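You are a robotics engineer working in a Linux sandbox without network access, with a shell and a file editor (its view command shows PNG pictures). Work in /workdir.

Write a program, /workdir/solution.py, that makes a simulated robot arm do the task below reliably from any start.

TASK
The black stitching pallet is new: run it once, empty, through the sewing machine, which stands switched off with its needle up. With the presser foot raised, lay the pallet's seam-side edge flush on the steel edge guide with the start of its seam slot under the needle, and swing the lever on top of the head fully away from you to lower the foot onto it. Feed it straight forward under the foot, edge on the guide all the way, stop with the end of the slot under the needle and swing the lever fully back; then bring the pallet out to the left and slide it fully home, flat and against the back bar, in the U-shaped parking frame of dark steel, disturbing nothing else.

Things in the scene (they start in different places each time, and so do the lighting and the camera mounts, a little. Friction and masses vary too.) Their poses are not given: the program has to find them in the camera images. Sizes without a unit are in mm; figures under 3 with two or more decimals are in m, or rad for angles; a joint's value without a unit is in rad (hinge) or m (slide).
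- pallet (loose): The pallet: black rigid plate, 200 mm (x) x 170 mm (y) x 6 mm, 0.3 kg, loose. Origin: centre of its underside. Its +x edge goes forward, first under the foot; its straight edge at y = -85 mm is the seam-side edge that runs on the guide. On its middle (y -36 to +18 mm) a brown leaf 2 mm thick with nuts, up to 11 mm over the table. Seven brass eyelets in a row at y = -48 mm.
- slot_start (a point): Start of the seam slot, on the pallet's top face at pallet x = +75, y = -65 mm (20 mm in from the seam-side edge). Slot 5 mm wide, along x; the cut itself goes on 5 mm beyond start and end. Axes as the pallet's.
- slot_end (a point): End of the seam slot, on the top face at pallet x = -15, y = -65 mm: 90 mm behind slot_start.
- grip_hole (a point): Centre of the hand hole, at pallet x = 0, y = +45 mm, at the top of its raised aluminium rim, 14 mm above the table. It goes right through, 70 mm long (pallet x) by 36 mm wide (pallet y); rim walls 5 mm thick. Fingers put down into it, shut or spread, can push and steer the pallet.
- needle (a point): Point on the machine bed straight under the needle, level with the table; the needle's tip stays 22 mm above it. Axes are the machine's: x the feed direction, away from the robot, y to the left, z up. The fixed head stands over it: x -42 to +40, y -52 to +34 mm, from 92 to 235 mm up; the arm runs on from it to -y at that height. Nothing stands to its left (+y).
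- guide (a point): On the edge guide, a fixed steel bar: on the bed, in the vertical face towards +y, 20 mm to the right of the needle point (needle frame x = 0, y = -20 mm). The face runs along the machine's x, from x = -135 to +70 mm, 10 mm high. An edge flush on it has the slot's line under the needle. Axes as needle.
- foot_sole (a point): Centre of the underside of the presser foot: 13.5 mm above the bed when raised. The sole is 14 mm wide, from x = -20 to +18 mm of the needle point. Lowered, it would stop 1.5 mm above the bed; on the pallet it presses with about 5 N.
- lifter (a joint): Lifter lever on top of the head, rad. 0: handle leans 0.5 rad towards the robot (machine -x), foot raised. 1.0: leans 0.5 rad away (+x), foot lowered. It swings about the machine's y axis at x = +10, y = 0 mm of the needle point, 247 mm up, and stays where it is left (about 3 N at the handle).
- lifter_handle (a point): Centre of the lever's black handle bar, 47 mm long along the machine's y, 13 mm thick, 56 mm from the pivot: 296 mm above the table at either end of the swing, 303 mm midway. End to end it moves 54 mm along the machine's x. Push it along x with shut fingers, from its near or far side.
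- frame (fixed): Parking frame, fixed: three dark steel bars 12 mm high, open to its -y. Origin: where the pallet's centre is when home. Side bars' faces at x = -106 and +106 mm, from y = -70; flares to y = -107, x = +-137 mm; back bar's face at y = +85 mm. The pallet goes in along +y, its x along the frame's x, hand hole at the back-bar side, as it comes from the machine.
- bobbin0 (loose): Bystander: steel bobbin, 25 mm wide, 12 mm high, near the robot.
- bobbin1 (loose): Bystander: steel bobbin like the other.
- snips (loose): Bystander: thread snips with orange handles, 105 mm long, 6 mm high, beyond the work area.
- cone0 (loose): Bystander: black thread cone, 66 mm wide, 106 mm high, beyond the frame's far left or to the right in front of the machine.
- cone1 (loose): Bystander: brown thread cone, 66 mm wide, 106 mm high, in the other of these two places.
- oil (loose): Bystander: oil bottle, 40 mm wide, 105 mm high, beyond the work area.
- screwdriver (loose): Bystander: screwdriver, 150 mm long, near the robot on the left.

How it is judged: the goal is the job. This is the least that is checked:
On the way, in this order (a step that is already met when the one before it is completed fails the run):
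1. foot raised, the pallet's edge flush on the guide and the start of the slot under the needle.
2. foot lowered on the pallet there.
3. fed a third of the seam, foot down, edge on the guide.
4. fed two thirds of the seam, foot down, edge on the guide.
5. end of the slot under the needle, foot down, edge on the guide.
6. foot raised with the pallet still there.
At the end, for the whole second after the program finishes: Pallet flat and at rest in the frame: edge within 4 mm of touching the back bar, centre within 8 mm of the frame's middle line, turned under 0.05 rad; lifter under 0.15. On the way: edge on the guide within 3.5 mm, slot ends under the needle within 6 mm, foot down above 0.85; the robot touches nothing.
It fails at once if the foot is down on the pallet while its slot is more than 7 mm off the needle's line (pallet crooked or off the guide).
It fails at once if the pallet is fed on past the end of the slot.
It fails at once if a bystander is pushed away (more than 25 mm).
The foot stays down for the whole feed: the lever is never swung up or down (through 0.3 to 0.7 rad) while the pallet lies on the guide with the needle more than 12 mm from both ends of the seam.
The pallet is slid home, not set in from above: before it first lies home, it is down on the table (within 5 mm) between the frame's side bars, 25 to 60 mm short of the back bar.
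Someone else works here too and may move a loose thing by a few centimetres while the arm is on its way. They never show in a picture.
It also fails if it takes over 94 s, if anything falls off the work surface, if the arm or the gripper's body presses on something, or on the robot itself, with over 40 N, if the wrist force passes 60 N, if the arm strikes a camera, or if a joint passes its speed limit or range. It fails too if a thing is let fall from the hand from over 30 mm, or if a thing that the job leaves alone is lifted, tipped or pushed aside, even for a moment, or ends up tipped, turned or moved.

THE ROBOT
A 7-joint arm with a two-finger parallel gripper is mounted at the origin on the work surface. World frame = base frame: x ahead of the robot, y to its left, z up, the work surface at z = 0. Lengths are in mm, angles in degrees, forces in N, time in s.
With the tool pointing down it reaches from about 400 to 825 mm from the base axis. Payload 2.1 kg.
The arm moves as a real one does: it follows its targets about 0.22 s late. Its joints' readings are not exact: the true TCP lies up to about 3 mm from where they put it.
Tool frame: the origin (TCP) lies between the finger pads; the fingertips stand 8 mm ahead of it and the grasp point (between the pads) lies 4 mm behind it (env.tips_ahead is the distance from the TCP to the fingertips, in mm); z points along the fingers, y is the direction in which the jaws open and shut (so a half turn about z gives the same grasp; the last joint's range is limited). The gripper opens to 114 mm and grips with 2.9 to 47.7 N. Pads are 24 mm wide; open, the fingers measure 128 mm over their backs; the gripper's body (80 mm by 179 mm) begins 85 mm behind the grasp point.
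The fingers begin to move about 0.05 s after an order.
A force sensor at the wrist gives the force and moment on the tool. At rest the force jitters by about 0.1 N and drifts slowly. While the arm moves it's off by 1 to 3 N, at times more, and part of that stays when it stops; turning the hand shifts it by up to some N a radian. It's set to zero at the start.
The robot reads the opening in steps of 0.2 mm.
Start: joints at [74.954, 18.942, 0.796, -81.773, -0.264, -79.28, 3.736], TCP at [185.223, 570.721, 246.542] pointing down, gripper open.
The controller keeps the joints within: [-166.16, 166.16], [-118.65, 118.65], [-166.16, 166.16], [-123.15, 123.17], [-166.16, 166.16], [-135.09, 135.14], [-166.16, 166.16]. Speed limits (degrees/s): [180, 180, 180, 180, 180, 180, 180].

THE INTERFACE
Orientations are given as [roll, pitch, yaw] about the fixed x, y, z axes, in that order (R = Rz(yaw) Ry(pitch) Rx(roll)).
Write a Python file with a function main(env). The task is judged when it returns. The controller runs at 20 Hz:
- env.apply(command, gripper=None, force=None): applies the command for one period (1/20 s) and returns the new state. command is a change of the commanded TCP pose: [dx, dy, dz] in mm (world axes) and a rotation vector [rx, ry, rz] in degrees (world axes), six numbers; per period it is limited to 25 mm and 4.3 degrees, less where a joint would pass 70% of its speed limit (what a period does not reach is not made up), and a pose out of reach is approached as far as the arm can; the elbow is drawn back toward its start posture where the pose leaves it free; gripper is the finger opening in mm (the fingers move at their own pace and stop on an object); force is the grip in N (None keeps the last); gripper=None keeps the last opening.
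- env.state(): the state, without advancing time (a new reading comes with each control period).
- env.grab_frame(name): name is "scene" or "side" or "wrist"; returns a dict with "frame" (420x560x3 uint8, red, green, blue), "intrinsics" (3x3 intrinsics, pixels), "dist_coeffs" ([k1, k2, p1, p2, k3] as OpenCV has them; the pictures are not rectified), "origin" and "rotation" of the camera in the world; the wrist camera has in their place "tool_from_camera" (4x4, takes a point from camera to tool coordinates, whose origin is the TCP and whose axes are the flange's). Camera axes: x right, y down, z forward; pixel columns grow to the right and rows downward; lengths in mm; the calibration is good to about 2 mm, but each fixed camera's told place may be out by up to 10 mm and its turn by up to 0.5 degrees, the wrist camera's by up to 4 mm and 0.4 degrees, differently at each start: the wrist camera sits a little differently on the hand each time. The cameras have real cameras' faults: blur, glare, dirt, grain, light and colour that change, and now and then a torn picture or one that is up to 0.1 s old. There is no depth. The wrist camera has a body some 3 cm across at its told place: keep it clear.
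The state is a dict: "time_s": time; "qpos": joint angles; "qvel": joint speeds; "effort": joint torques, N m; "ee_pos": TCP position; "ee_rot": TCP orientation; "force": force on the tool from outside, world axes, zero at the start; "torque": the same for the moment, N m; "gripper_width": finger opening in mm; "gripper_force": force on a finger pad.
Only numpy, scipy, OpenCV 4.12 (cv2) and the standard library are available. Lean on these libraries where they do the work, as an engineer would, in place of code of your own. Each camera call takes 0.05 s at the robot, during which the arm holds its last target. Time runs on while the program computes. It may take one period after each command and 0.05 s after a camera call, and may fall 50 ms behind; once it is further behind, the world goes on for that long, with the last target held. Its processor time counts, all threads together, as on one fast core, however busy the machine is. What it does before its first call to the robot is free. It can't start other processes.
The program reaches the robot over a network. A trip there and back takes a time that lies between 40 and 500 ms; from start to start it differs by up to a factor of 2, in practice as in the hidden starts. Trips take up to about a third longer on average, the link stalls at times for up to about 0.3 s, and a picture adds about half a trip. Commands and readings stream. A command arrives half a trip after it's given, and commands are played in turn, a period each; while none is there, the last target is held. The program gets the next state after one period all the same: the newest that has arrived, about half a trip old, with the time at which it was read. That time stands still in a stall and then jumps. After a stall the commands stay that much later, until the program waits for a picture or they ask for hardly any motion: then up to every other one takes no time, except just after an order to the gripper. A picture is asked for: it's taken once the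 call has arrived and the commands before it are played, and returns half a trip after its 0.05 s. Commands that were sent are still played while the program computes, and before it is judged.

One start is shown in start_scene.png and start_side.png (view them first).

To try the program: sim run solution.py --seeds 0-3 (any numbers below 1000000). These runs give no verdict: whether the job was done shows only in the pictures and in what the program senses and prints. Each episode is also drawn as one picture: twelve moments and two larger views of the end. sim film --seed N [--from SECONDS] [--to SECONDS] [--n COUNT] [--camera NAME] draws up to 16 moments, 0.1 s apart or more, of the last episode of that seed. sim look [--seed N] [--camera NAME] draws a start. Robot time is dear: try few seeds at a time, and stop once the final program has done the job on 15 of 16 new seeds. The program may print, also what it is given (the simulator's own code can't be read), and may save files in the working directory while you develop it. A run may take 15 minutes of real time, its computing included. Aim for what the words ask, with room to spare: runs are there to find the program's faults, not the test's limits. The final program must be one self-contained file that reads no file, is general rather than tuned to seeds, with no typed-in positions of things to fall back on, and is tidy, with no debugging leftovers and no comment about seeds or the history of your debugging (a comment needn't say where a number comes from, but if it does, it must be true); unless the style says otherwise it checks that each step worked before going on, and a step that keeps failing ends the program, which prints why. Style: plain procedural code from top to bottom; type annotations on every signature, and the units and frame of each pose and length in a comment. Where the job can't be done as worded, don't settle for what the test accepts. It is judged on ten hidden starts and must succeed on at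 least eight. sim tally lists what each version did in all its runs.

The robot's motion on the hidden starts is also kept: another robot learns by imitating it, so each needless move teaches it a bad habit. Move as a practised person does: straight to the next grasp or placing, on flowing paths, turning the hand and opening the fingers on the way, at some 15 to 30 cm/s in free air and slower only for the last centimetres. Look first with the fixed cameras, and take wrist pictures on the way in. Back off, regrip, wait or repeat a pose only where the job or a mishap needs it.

View /workdir/start_scene.png

View /workdir/start_side.png

```bash
cd /workdir; ls -la; sim --help; sim run --help; sim look --help; sim film --help; nproc; python3 -V
```

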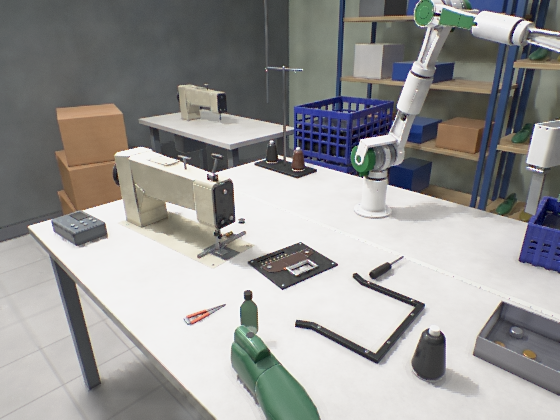

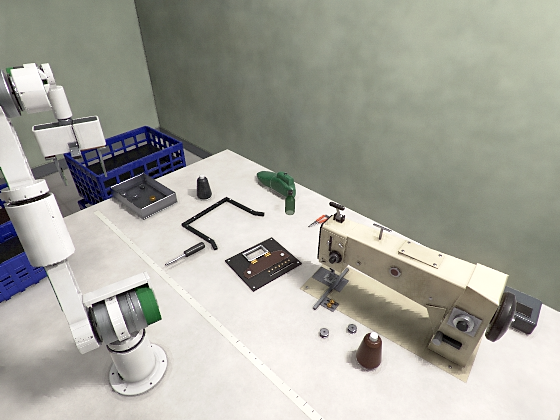

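```text
total 676
drwxr-xr-x  3 agent agent   4096 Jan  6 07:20 .
drwxr-xr-x 23 root  root    4096 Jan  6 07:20 ..
drwxr-xr-x  2 agent agent   4096 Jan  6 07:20 pics
-rw-r--r--  1 agent agent 325314 Jan  1  1970 start_scene.png
-rw-r--r--  1 agent agent 349973 Jan  1  1970 start_side.png
usage: sim [-h] {run,look,film,tally} ...

positional arguments:
  {run,look,film,tally}

options:
  -h, --help            show this help message and exit
usage: sim run [-h] [--seeds SEEDS] [--film] program

positional arguments:
  program

options:
  -h, --help     show this help message and exit
  --seeds SEEDS
  --film
usage: sim look [-h] [--seed SEED] [--camera CAMERA]

options:
  -h, --help       show this help message and exit
  --seed SEED
  --camera CAMERA
usage: sim film [-h] [--seed SEED] [--from START] [--to STOP] [--n N]
                [--camera CAMERA]

options:
  -h, --help       show this help message and exit
  --seed SEED
  --from START
  --to STOP
  --n N
  --camera CAMERA
4
Python 3.13.15
```

```bash
cd /workdir; ls pics; for s in 0 1 2; do sim look --seed $s; done; sim look --seed 0 --camera wrist; ls pics; python3 -c "import cv2,scipy,numpy;print(cv2.__version__,scipy.__version__,numpy.__version__)"; python3 -c "import matplotlib"; sim tally
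```

```text
picture: /workdir/pics/look_1.png
picture: /workdir/pics/look_2.png
picture: /workdir/pics/look_3.png
picture: /workdir/pics/look_4.png
look_1.png
look_2.png
look_3.png
look_4.png
4.12.0 1.16.1 2.3.5
no runs yet
Traceback (most recent call last):
  File "<string>", line 1, in <module>
    import matplotlib
ModuleNotFoundError: No module named 'matplotlib'
```

View /workdir/pics/look_1.png

View /workdir/pics/look_2.png

View /workdir/pics/look_4.png

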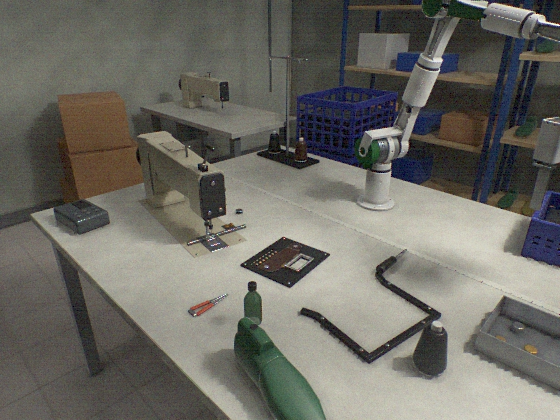

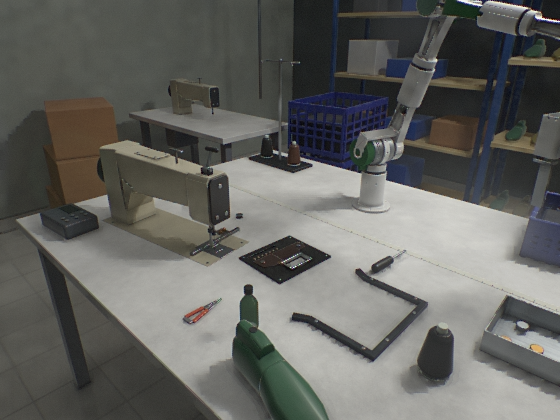

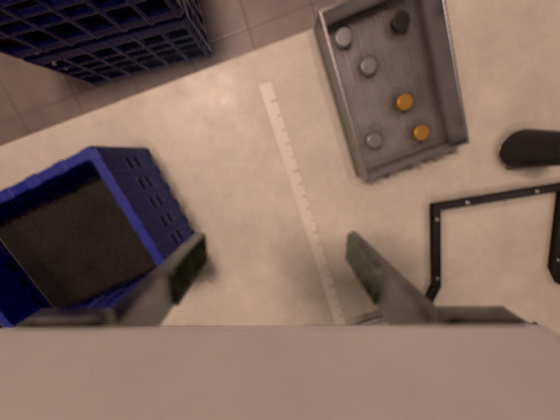

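```bash
cd /workdir; mkdir -p data; cat > probe0.py <<'E'
import pickle, numpy as np, os, glob
def main(env):
    n=len(glob.glob('/workdir/data/p0_*.pkl'))
    s=env.state(); print(s, env.tips_ahead)
    out={'s':s}
    for c in ['scene','side','wrist']:
        f=env.grab_frame(c); out[c]=f
        print(c, env.state()['time_s'],{k:(np.round(v,4).tolist()) for k,v in f.items() if k!='frame'})
    pickle.dump(out,open('/workdir/data/p0_%d_%d.pkl'%(n,os.getpid()),'wb'))
E
sim run probe0.py --seeds 0-1; ls data
```

```text
seed 0: ran (1.63 s)
  peaks (forces smoothed over 0.04 s; joint_speed as a share of its limit): {'wrist_N': 0.05, 'joint_speed': 0.0}
  printed:
    {'time_s': 0.0, 'qpos': array([ 74.96126181,  18.94219114,   0.98677265, -81.77818987,
            -0.26230342, -79.08826171,   3.81145546]), 'qvel': array([-0.02534232, -0.02381596, -0.00841021,  0.00804225, -0.01930179,
            0.11081631,  0.01385754]), 'effort': array([ 9.15878122e-02, -2.38606382e+01, -8.88725807e-01,  1.25292812e+01,
           -5.82200705e-01, -7.65070303e-03,  1.85547526e-02]), 'ee_pos': array([183.70072766, 572.55641604, 246.39338465]), 'ee_rot': array([-179.9246552 ,   -0.1895399 ,   72.13170177]), 'force': array([0., 0., 0.]), 'torque': array([-0.00172107, -0.00111325, -0.00258876]), 'gripper_force': 0.0, 'gripper_width': 113.55999999999999} 8.0
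    scene 0.0917 {'intrinsics': [[405.7433, 0.0, 281.18], [0.0, 405.8892, 209.5817], [0.0, 0.0, 1.0]], 'dist_coeffs': [0.0087, -0.0566, -0.0004, 0.0001, 0.0376], 'origin': [1221.6813, 728.44, 627.9351], 'rotation': [-115.2371, -0.6692, 135.0457]}
    side 0.2083 {'intrinsics': [[361.2817, 0.0, 279.5], [0.0, 361.2817, 209.5], [0.0, 0.0, 1.0]], 'dist_coeffs': [-0.0, 0.0, 0.0, 0.0, 0.0], 'origin': [-132.6414, -592.289, 833.7199], 'rotation': [-125.0006, -0.2516, -47.3172]}
    wrist 0.3167 {'intrinsics': [[234.9492, 0.0, 279.5], [0.0, 234.9492, 209.5], [0.0, 0.0, 1.0]], 'dist_coeffs': [0.0, 0.0, 0.0, 0.0, 0.0], 'tool_from_camera': [[0.0001, -0.969, -0.2472, 74.6595], [1.0, 0.0003, -0.0011, 4.1749], [0.0011, -0.2472, 0.969, -170.805], [0.0, 0.0, 0.0, 1.0]]}
seed 1: ran (1.72 s)
  peaks (forces smoothed over 0.04 s; joint_speed as a share of its limit): {'wrist_N': 0.05, 'joint_speed': 0.0}
  printed:
    {'time_s': 0.0, 'qpos': array([ 74.96166534,  18.94256096,   0.98620989, -81.77859154,
            -0.26218943, -79.08719435,   3.81065785]), 'qvel': array([-0.02007658, -0.01044286,  0.0602916 ,  0.03919411, -0.01478164,
            0.08348301,  0.02417408]), 'effort': array([ 9.21043727e-02, -2.38567945e+01, -8.86878000e-01,  1.25338567e+01,
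           -5.78776785e-01, -6.17445245e-03,  1.84945706e-02]), 'ee_pos': array([183.7019507, 572.5589617, 246.3866448]), 'ee_rot': array([-179.92470221,   -0.18983733,   72.13235065]), 'force': array([0., 0., 0.]), 'torque': array([ 0.00255461, -0.00584484,  0.00172925]), 'gripper_force': 0.0, 'gripper_width': 113.55999999999999} 8.0
    scene 0.1167 {'intrinsics': [[405.7433, 0.0, 281.18], [0.0, 405.8892, 209.5817], [0.0, 0.0, 1.0]], 'dist_coeffs': [0.0087, -0.0566, -0.0004, 0.0001, 0.0376], 'origin': [1226.2051, 708.1946, 585.7297], 'rotation': [-114.1717, -0.463, 133.7634]}
    side 0.25 {'intrinsics': [[361.2817, 0.0, 279.5], [0.0, 361.2817, 209.5], [0.0, 0.0, 1.0]], 'dist_coeffs': [-0.0, 0.0, 0.0, 0.0, 0.0], 'origin': [-132.9631, -578.3759, 848.6189], 'rotation': [-125.7395, 1.2652, -48.6026]}
    wrist 0.4 {'intrinsics': [[234.9492, 0.0, 279.5], [0.0, 234.9492, 209.5], [0.0, 0.0, 1.0]], 'dist_coeffs': [0.0, 0.0, 0.0, 0.0, 0.0], 'tool_from_camera': [[0.0001, -0.969, -0.2472, 74.6595], [1.0, 0.0003, -0.0011, 4.1741], [0.0011, -0.2472, 0.969, -170.805], [0.0, 0.0, 0.0, 1.0]]}
2 run
p0_0_1115.pkl
p0_0_1116.pkl
```

```bash
cd /workdir; sim run probe0.py --seeds 2-7 | grep -E "seed|wrist 0"; ls data; cat > tools.py <<'E'
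import numpy as np, cv2, pickle, glob
from scipy.spatial.transform import Rotation as Rot
def cam(f,s=None):
    K=np.array(f['intrinsics']);D=np.array(f['dist_coeffs'])
    if 'origin' in f:
        return K,D,Rot.from_euler('xyz',f['rotation'],degrees=True).as_matrix(),np.array(f['origin'])
    T=np.array(f['tool_from_camera']);R=Rot.from_euler('xyz',s['ee_rot'],degrees=True).as_matrix()
    return K,D,R@T[:3,:3],R@T[:3,3]+s['ee_pos']
def proj(c,P):
    K,D,R,o=c
    p=(np.asarray(P,float).reshape(-1,3)-o)@R
    return cv2.projectPoints(p,np.zeros(3),np.zeros(3),K,D)[0].reshape(-1,2)
def ortho(img,c,x0,x1,y0,y1,z,res):
    # image: up = +x, left = +y
    xs=np.arange(x1,x0,-res);ys=np.arange(y1,y0,-res)
    X,Y=np.meshgrid(xs,ys,indexing='ij')
    uv=proj(c,np.stack([X,Y,X*0+z],-1)).reshape(*X.shape,2).astype(np.float32)
    return cv2.remap(img,uv[...,0],uv[...,1],cv2.INTER_CUBIC)
def save(n,i): cv2.imwrite('/workdir/pics/'+n,i[...,::-1] if i.ndim==3 else i)
E
python3 - <<'E'
from tools import *
rows=[]
for p in sorted(glob.glob('data/p0*')):
    d=pickle.load(open(p,'rb'))
    rows.append(np.hstack([ortho(d[c]['frame'],cam(d[c]),200,900,-400,600,0,2) for c in ['scene','side']]))
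save('o.png',np.vstack([np.hstack(rows[i:i+2]) for i in range(0,8,2)]))
E
```

View /workdir/pics/o.png

```text
seed 2: ran (1.77 s)
    wrist 0.4333 {'intrinsics': [[234.9492, 0.0, 279.5], [0.0, 234.9492, 209.5], [0.0, 0.0, 1.0]], 'dist_coeffs': [0.0, 0.0, 0.0, 0.0, 0.0], 'tool_from_camera': [[0.0001, -0.969, -0.2472, 74.6598], [1.0, 0.0003, -0.0011, 4.1673], [0.0011, -0.2472, 0.969, -170.8022], [0.0, 0.0, 0.0, 1.0]]}
seed 3: ran (1.64 s)
    wrist 0.325 {'intrinsics': [[234.9492, 0.0, 279.5], [0.0, 234.9492, 209.5], [0.0, 0.0, 1.0]], 'dist_coeffs': [0.0, 0.0, 0.0, 0.0, 0.0], 'tool_from_camera': [[0.0001, -0.969, -0.2472, 74.6598], [1.0, 0.0003, -0.0011, 4.1723], [0.0011, -0.2472, 0.969, -170.8053], [0.0, 0.0, 0.0, 1.0]]}
seed 4: ran (1.72 s)
    wrist 0.3917 {'intrinsics': [[234.9492, 0.0, 279.5], [0.0, 234.9492, 209.5], [0.0, 0.0, 1.0]], 'dist_coeffs': [0.0, 0.0, 0.0, 0.0, 0.0], 'tool_from_camera': [[0.0001, -0.969, -0.2472, 74.6594], [1.0, 0.0003, -0.0011, 4.1761], [0.0011, -0.2472, 0.969, -170.8053], [0.0, 0.0, 0.0, 1.0]]}
seed 5: ran (1.63 s)
    wrist 0.3167 {'intrinsics': [[234.9492, 0.0, 279.5], [0.0, 234.9492, 209.5], [0.0, 0.0, 1.0]], 'dist_coeffs': [0.0, 0.0, 0.0, 0.0, 0.0], 'tool_from_camera': [[0.0001, -0.969, -0.2472, 74.6598], [1.0, 0.0003, -0.0011, 4.1676], [0.0011, -0.2472, 0.969, -170.8024], [0.0, 0.0, 0.0, 1.0]]}
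seed 6: ran (1.66 s)
    wrist 0.3333 {'intrinsics': [[234.9492, 0.0, 279.5], [0.0, 234.9492, 209.5], [0.0, 0.0, 1.0]], 'dist_coeffs': [0.0, 0.0, 0.0, 0.0, 0.0], 'tool_from_camera': [[0.0001, -0.969, -0.2472, 74.6597], [1.0, 0.0003, -0.0011, 4.1739], [0.0011, -0.2472, 0.969, -170.8055], [0.0, 0.0, 0.0, 1.0]]}
seed 7: ran (1.67 s)
    wrist 0.35 {'intrinsics': [[234.9492, 0.0, 279.5], [0.0, 234.9492, 209.5], [0.0, 0.0, 1.0]], 'dist_coeffs': [0.0, 0.0, 0.0, 0.0, 0.0], 'tool_from_camera': [[0.0001, -0.969, -0.2472, 74.6598], [1.0, 0.0003, -0.0011, 4.176], [0.0011, -0.2472, 0.969, -170.8074], [0.0, 0.0, 0.0, 1.0]]}
p0_0_1115.pkl
p0_0_1116.pkl
p0_2_1444.pkl
p0_2_1445.pkl
p0_2_1446.pkl
p0_2_1447.pkl
p0_6_2105.pkl
p0_6_2108.pkl
```

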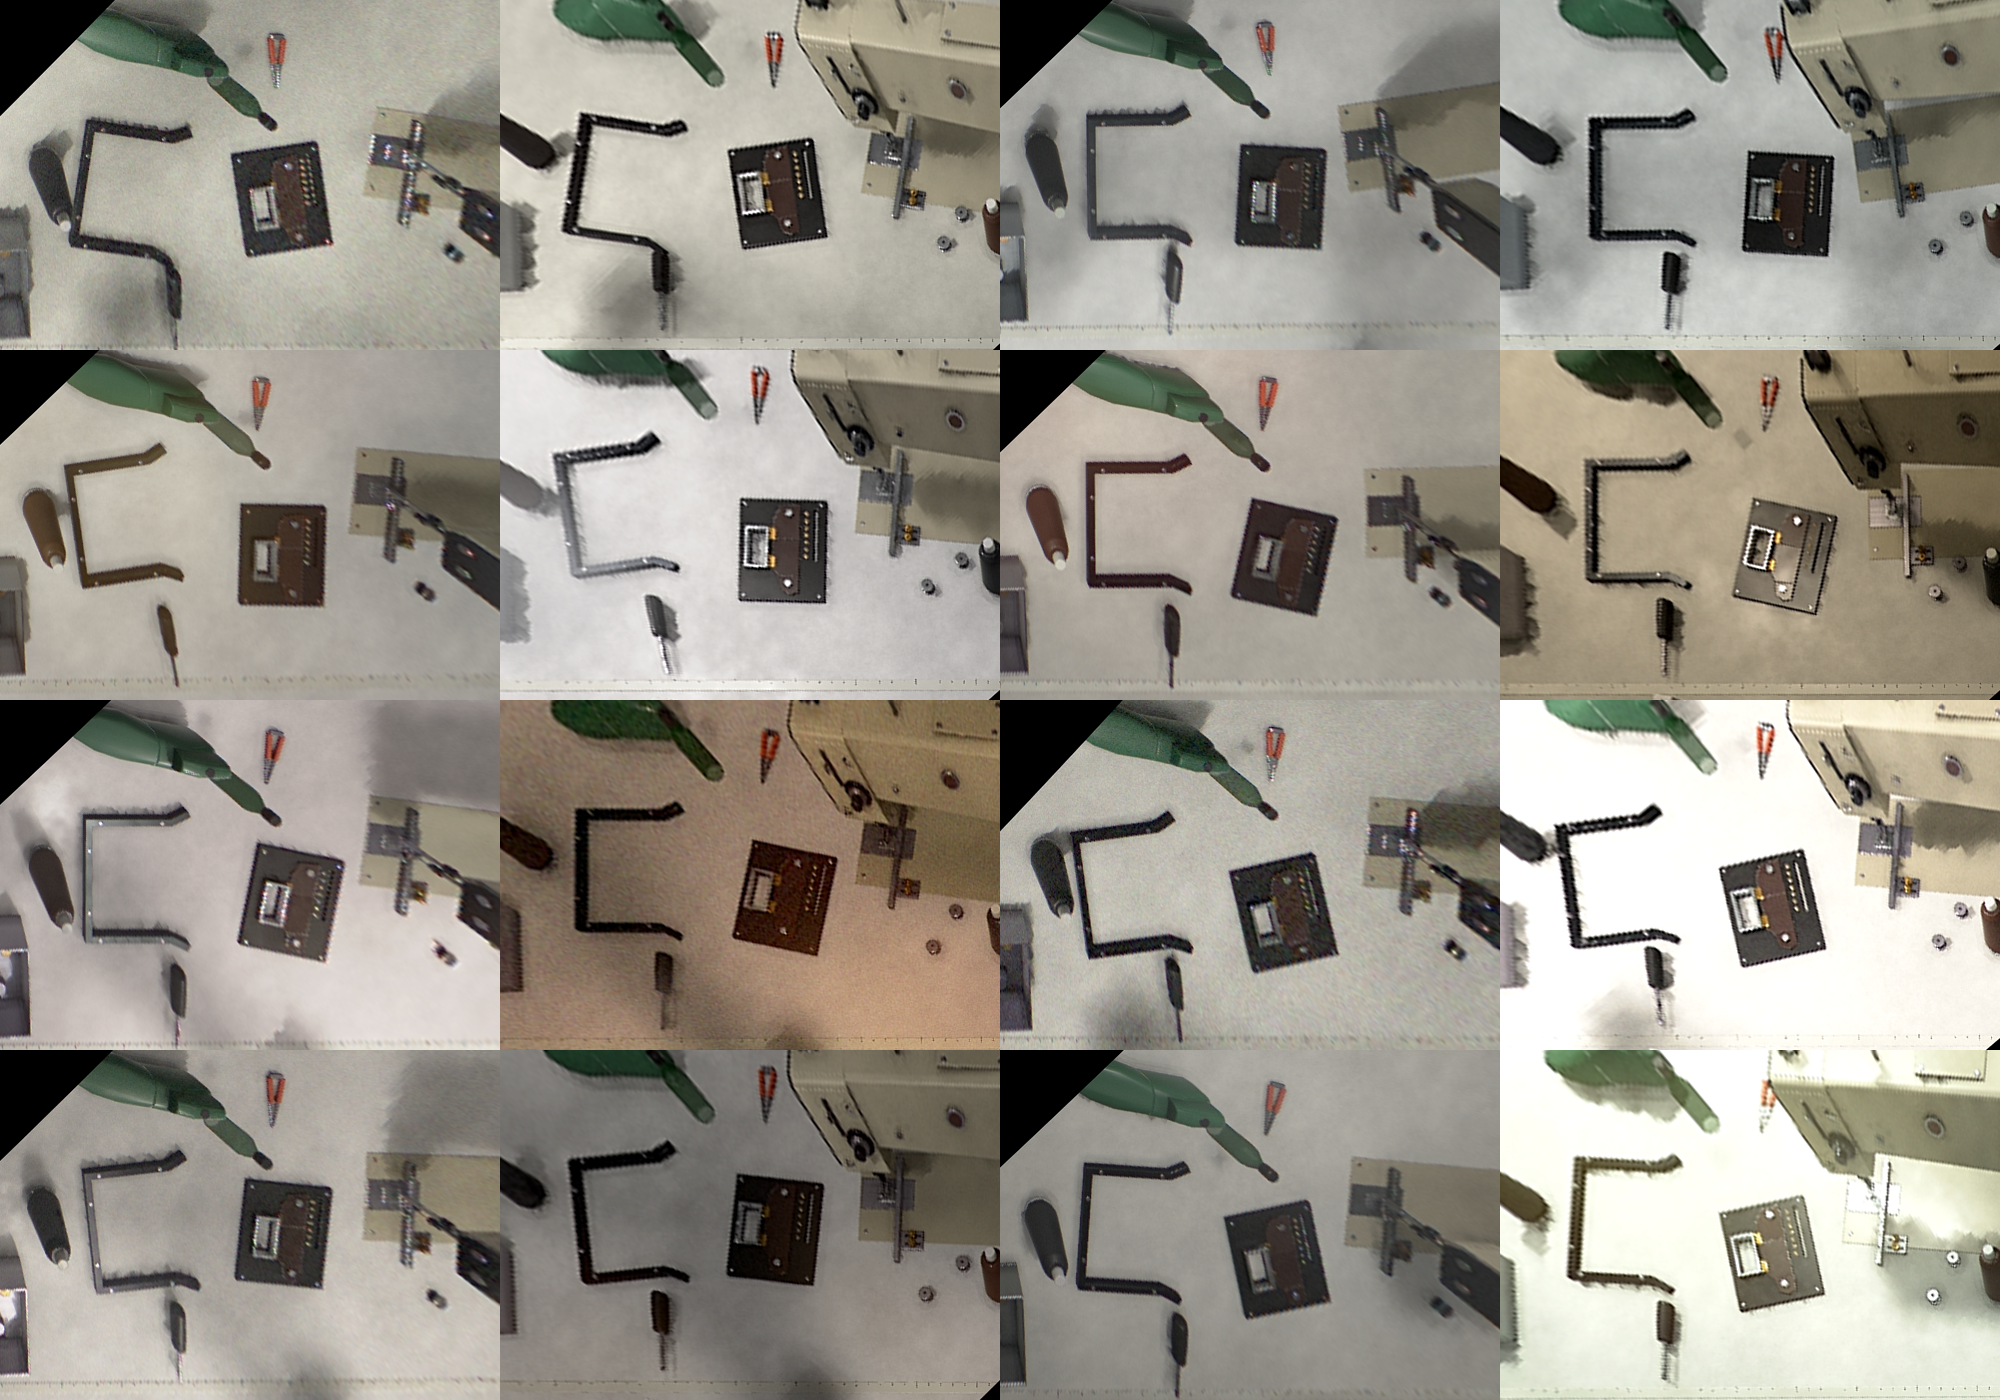

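```bash
cd /workdir; cat > probe1.py <<'E'
import pickle, numpy as np, os, glob
from scipy.spatial.transform import Rotation as Rot
def main(env):
    s=env.state(); out={'pics':[],'log':[]}
    cur=[np.array(s['ee_pos']),Rot.from_euler('xyz',s['ee_rot'],degrees=True)]
    def go(p,yaw,g=None):
        p=np.array(p,float);R=Rot.from_euler('xyz',[180,0,yaw],degrees=True)
        d=p-cur[0];rv=(R*cur[1].inv()).as_rotvec(degrees=True)
        n=int(max(np.linalg.norm(d)/200,np.linalg.norm(rv)/45,.5)*20)
        t=np.linspace(0,1,n+1);u=3*t*t-2*t**3
        c=cur[0].copy()
        for du in np.diff(u):
            st=env.apply(np.r_[d*du,rv*du],gripper=g);c=c+d*du;out['log'].append((c,st))
        for i in range(12):
            st=env.apply(np.zeros(6));out['log'].append((c,st))
        cur[0]=p;cur[1]=R
        f=env.grab_frame('wrist');st=env.state();out['pics'].append((f,st))
        print(p,yaw,np.round(st['ee_pos']-p,2),np.round(st['ee_rot'],2),np.round(st['force'],1),np.round(st['qpos']),st['time_s'],st['gripper_width'])
    for c in ['scene','side']: out[c]=env.grab_frame(c)
    go([540,250,200],90,40)
    go([510,70,180],90,40)
    go([520,20,100],90,40)
    go([530,-60,60],90,0)
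    go([560,-60,200],90,0)
    go([560,-70,340],90,0)
    go([560,-180,370],90,0)
    go([680,-180,370],90,0)
    go([560,-60,350],60,0)
    pickle.dump(out,open('/workdir/data/p1_%d.pkl'%(os.getpid()),'wb'))
E
sim run probe1.py --seeds 1; python3 - <<'E'
from tools import *
d=pickle.load(open(sorted(glob.glob('data/p1*'))[0],'rb'))
I=[f['frame'] for f,s in d['pics']]
save('o.png',np.vstack([np.hstack(I[i:i+3]) for i in (0,3,6)]))
for c,s in d['log'][:60:2]: print(round(s['time_s'],3),np.round(c,1),np.round(s['ee_pos'],1),np.round(s['force'],1),s['gripper_width'])
E
```

View /workdir/pics/o.png

```text
seed 1: ran (16.0 s)
  peaks (forces smoothed over 0.04 s; joint_speed as a share of its limit): {'wrist_N': 1.3, 'joint_speed': 0.35}
  printed:
    [540. 250. 200.] 90 [ 1.87 -1.28 -0.22] [179.94   0.19  89.95] [0.2 0.5 0.3] [ 33.  21.  -6. -85.   2. -74. -63.] 3.4 40.08
    [510.  70. 180.] 90 [ 1.39 -1.57  0.16] [179.95   0.18  89.94] [0.2 0.5 0.2] [ 20.  13.  -9. -99.   2. -68. -80.] 5.05 40.08
    [520.  20. 100.] 90 [ 1.59 -1.59  0.18] [1.7992e+02 1.7000e-01 8.9920e+01] [ 0.1  0.5 -0.1] [  13.   18.   -8. -104.    3.  -58.  -86.] 6.3 40.08
    [530. -60.  60.] 90 [ 2.   -1.47  0.15] [179.91   0.18  89.94] [-0.   0.3  0.1] [   4.   22.   -8. -104.    3.  -54.  -95.] 7.5417 0.5009999999999999
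    [560. -60. 200.] 90 [ 1.39 -1.83 -0.24] [179.95   0.18  89.88] [ 0.2  0.6 -0.1] [  1.  17.  -5. -91.   1. -72. -94.] 8.9917 0.5009999999999999
    [560. -70. 340.] 90 [ 1.47 -1.79 -0.12] [179.95   0.18  89.91] [0.5 0.4 0.1] [ -2.  14.  -2. -76.   0. -90. -94.] 10.425 0.5009999999999999
    [ 560. -180.  370.] 90 [ 0.98 -1.42  0.13] [-1.7996e+02  1.3000e-01  8.9930e+01] [ 0.2  0.2 -0. ] [ -12.   17.   -3.  -68.    1.  -94. -105.] 11.725 0.5009999999999999
    [ 680. -180.  370.] 90 [ 1.57 -1.97  0.43] [179.87   0.2   89.88] [0.2 0.5 0.1] [ -14.   33.    4.  -46.   -2. -102. -101.] 13.0833 0.5009999999999999
    [560. -60. 350.] 60 [ 1.29 -2.45  0.13] [179.97   0.21  59.77] [-0.1 -0.  -0. ] [ -1.  14.  -2. -75.   0. -91. -63.] 14.6667 0.5009999999999999
seed 1 drawn, picture: /workdir/pics/film_9_1.png
1 run
0.308 [184.2 572.1 246.3] [183.7 572.6 246.4] [-0.   0.2 -0.1] 113.55999999999999
0.408 [187.7 568.9 245.9] [183.7 572.6 246.4] [-0.1  0.1  0.1] 111.389
0.5 [194.5 562.8 245. ] [183.7 572.6 246.7] [0.  0.3 0.2] 101.035
0.608 [204.2 554.  243.7] [185.4 571.6 247.9] [-0.1  0.8 -0.1] 86.673
0.708 [216.6 542.8 242.1] [191.7 566.  247.2] [-0.3  0.3 -0.8] 73.313
0.8 [231.3 529.5 240.2] [199.6 558.7 245.7] [-0.3  0.   0.1] 60.955
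0.908 [247.9 514.4 238. ] [211.6 547.9 243.9] [-0.2  1.  -0.5] 46.259
1.008 [266.3 497.7 235.6] [225.  536.1 242.2] [-0.6 -0.1  0.4] 40.748
1.1 [286.1 479.8 233.1] [239.  523.6 240.5] [-0.9  0.3 -0.1] 40.08
1.2 [307.  461.  230.3] [256.2 508.3 238.3] [-0.1  0.4 -0.4] 40.08
1.3 [328.6 441.4 227.5] [275.  491.5 236. ] [-0.4  0.3  1.2] 40.08
1.4 [350.7 421.4 224.6] [295.  473.6 233.4] [ 0.6  0.6 -0.3] 40.08
1.5 [373.  401.2 221.7] [316.  454.7 230.7] [-0.   0.2 -0.3] 40.08
1.608 [395.1 381.2 218.9] [339.5 433.6 227.7] [-0.7  2.  -1. ] 40.08
1.7 [416.7 361.6 216.1] [359.6 415.3 225.5] [-0.7 -0.2 -0.5] 40.08
1.808 [437.6 342.7 213.3] [383.6 393.6 224.1] [-0.3  1.2  0.9] 40.08
1.9 [457.4 324.8 210.8] [403.1 375.1 221.3] [0.6 0.7 1. ] 40.08
2.008 [475.8 308.2 208.4] [424.5 352.7 216.7] [ 0.3  0.1 -0.6] 40.08
2.108 [492.4 293.1 206.2] [444.7 333.6 213.9] [-0.2  0.8 -0.2] 40.08
2.2 [507.1 279.8 204.3] [463.2 317.1 211.6] [ 1.3  1.1 -1.1] 40.08
2.308 [519.5 268.6 202.7] [482.1 299.6 209.1] [1.1 0.5 0.6] 40.08
2.408 [529.2 259.8 201.4] [497.8 285.1 207.1] [ 0.5 -0.   0.4] 40.08
2.508 [536.  253.6 200.5] [511.6 271.9 205.4] [0.1 1.1 0.3] 40.08
2.608 [539.5 250.4 200.1] [523.2 260.5 204. ] [0.3 0.5 0.6] 40.08
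2.7 [540. 250. 200.] [531.4 253.6 203. ] [ 0.5 -0.2  0.5] 40.08
2.8 [540. 250. 200.] [536.8 249.9 201.8] [0.3 0.3 0.3] 40.08
2.9 [540. 250. 200.] [539.4 248.7 200.9] [ 0.1  0.5 -0.1] 40.08
3.008 [540. 250. 200.] [540.6 248.6 200.5] [0.  0.5 0. ] 40.08
3.1 [540. 250. 200.] [540.9 248.6 200.3] [-0.   0.5  0.2] 40.08
3.208 [540. 250. 200.] [541.3 248.7 200.1] [ 0.5  0.5 -0.3] 40.08
```

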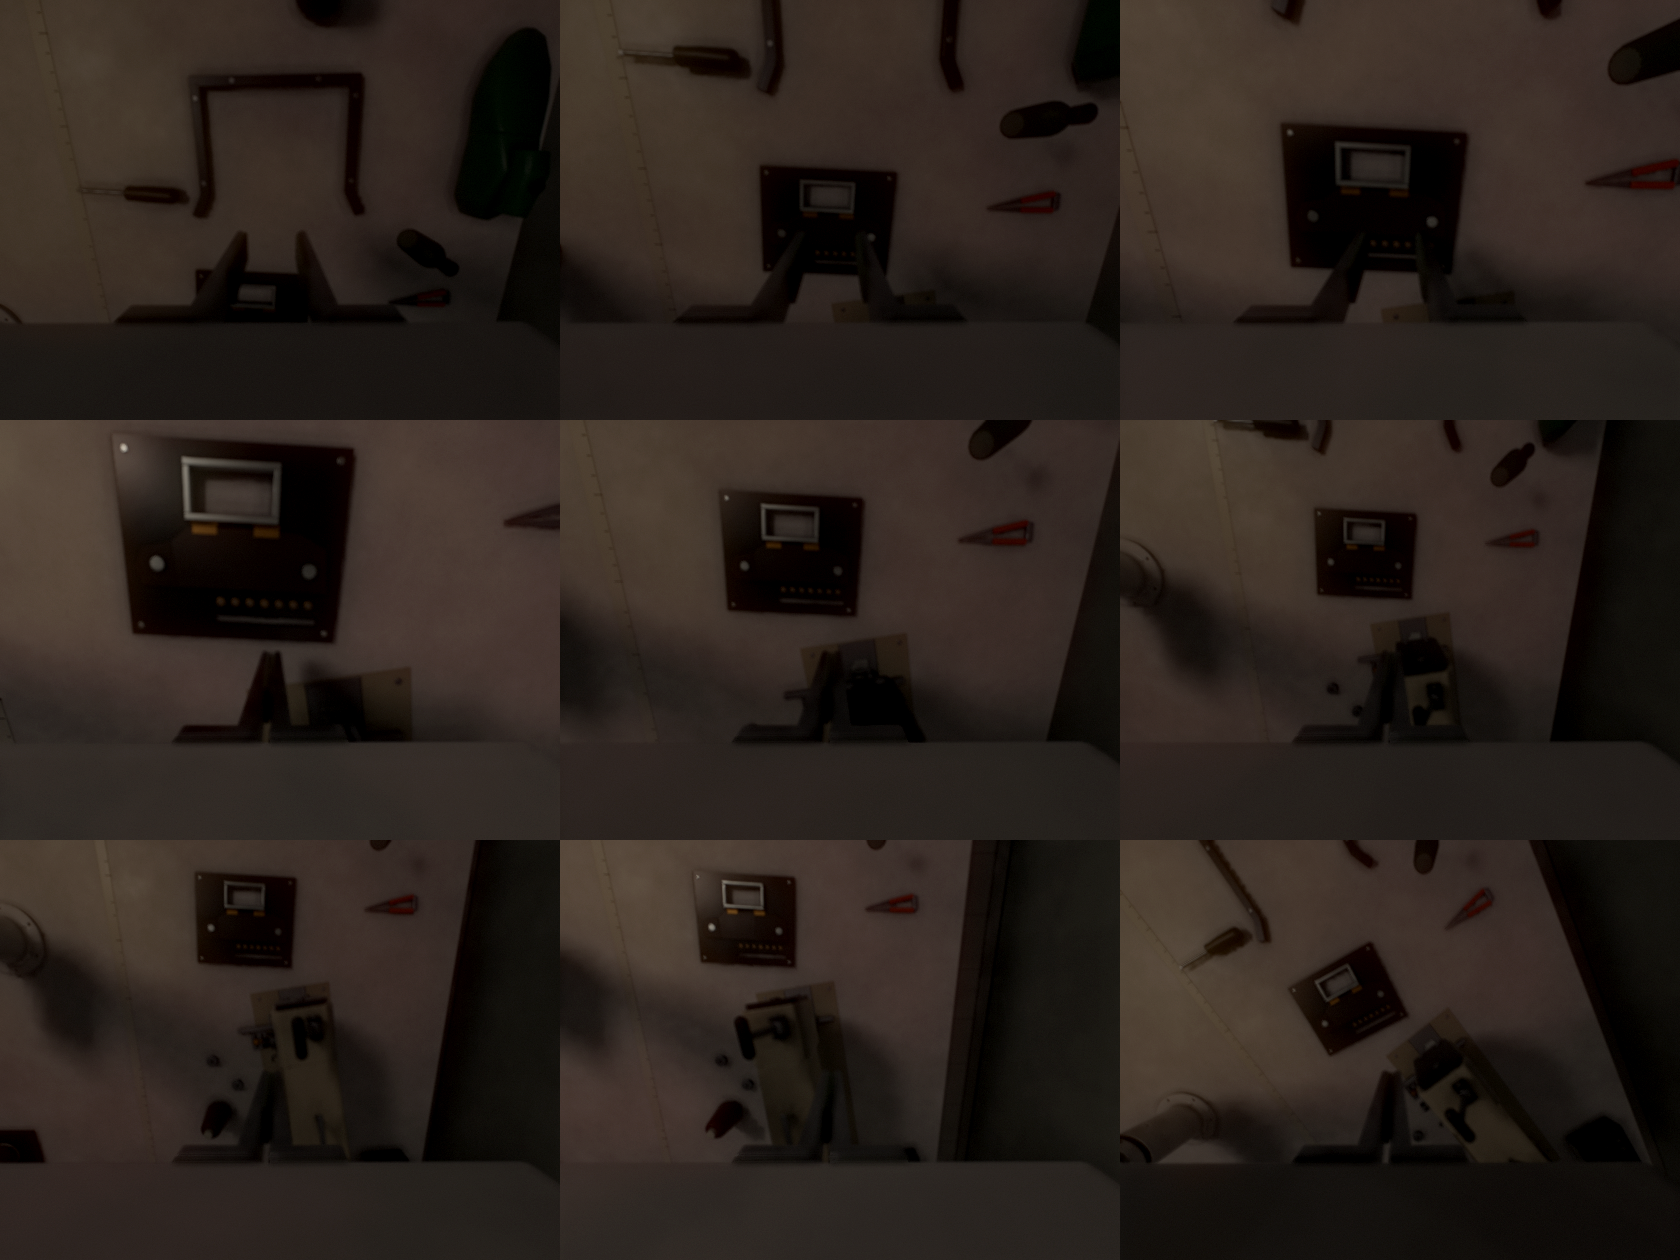

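```bash
cd /workdir; python3 - <<'E'
from tools import *
d=pickle.load(open(sorted(glob.glob('data/p1*'))[0],'rb'))
def br(i): return (255*np.clip(i/100.,0,1)**.6).astype(np.uint8)
I=[cv2.resize(br(d['pics'][k][0]['frame'])[20:340,100:420],None,fx=3,fy=3,interpolation=cv2.INTER_CUBIC) for k in (3,4,5,6)]
save('o.png',np.vstack([np.hstack(I[i:i+2]) for i in (0,2)]))
I=[]
for p in sorted(glob.glob('data/p0*'))[:6]:
    d=pickle.load(open(p,'rb'))
    a=d['scene']['frame'][130:280,100:270];b=d['side']['frame'][190:340,280:450]
    I.append(cv2.resize(np.hstack([a,b]),None,fx=3,fy=3,interpolation=cv2.INTER_CUBIC))
save('o2.png',np.vstack([np.hstack(I[i:i+2]) for i in (0,2,4)]))
E
```

View /workdir/pics/o.png

View /workdir/pics/o2.png

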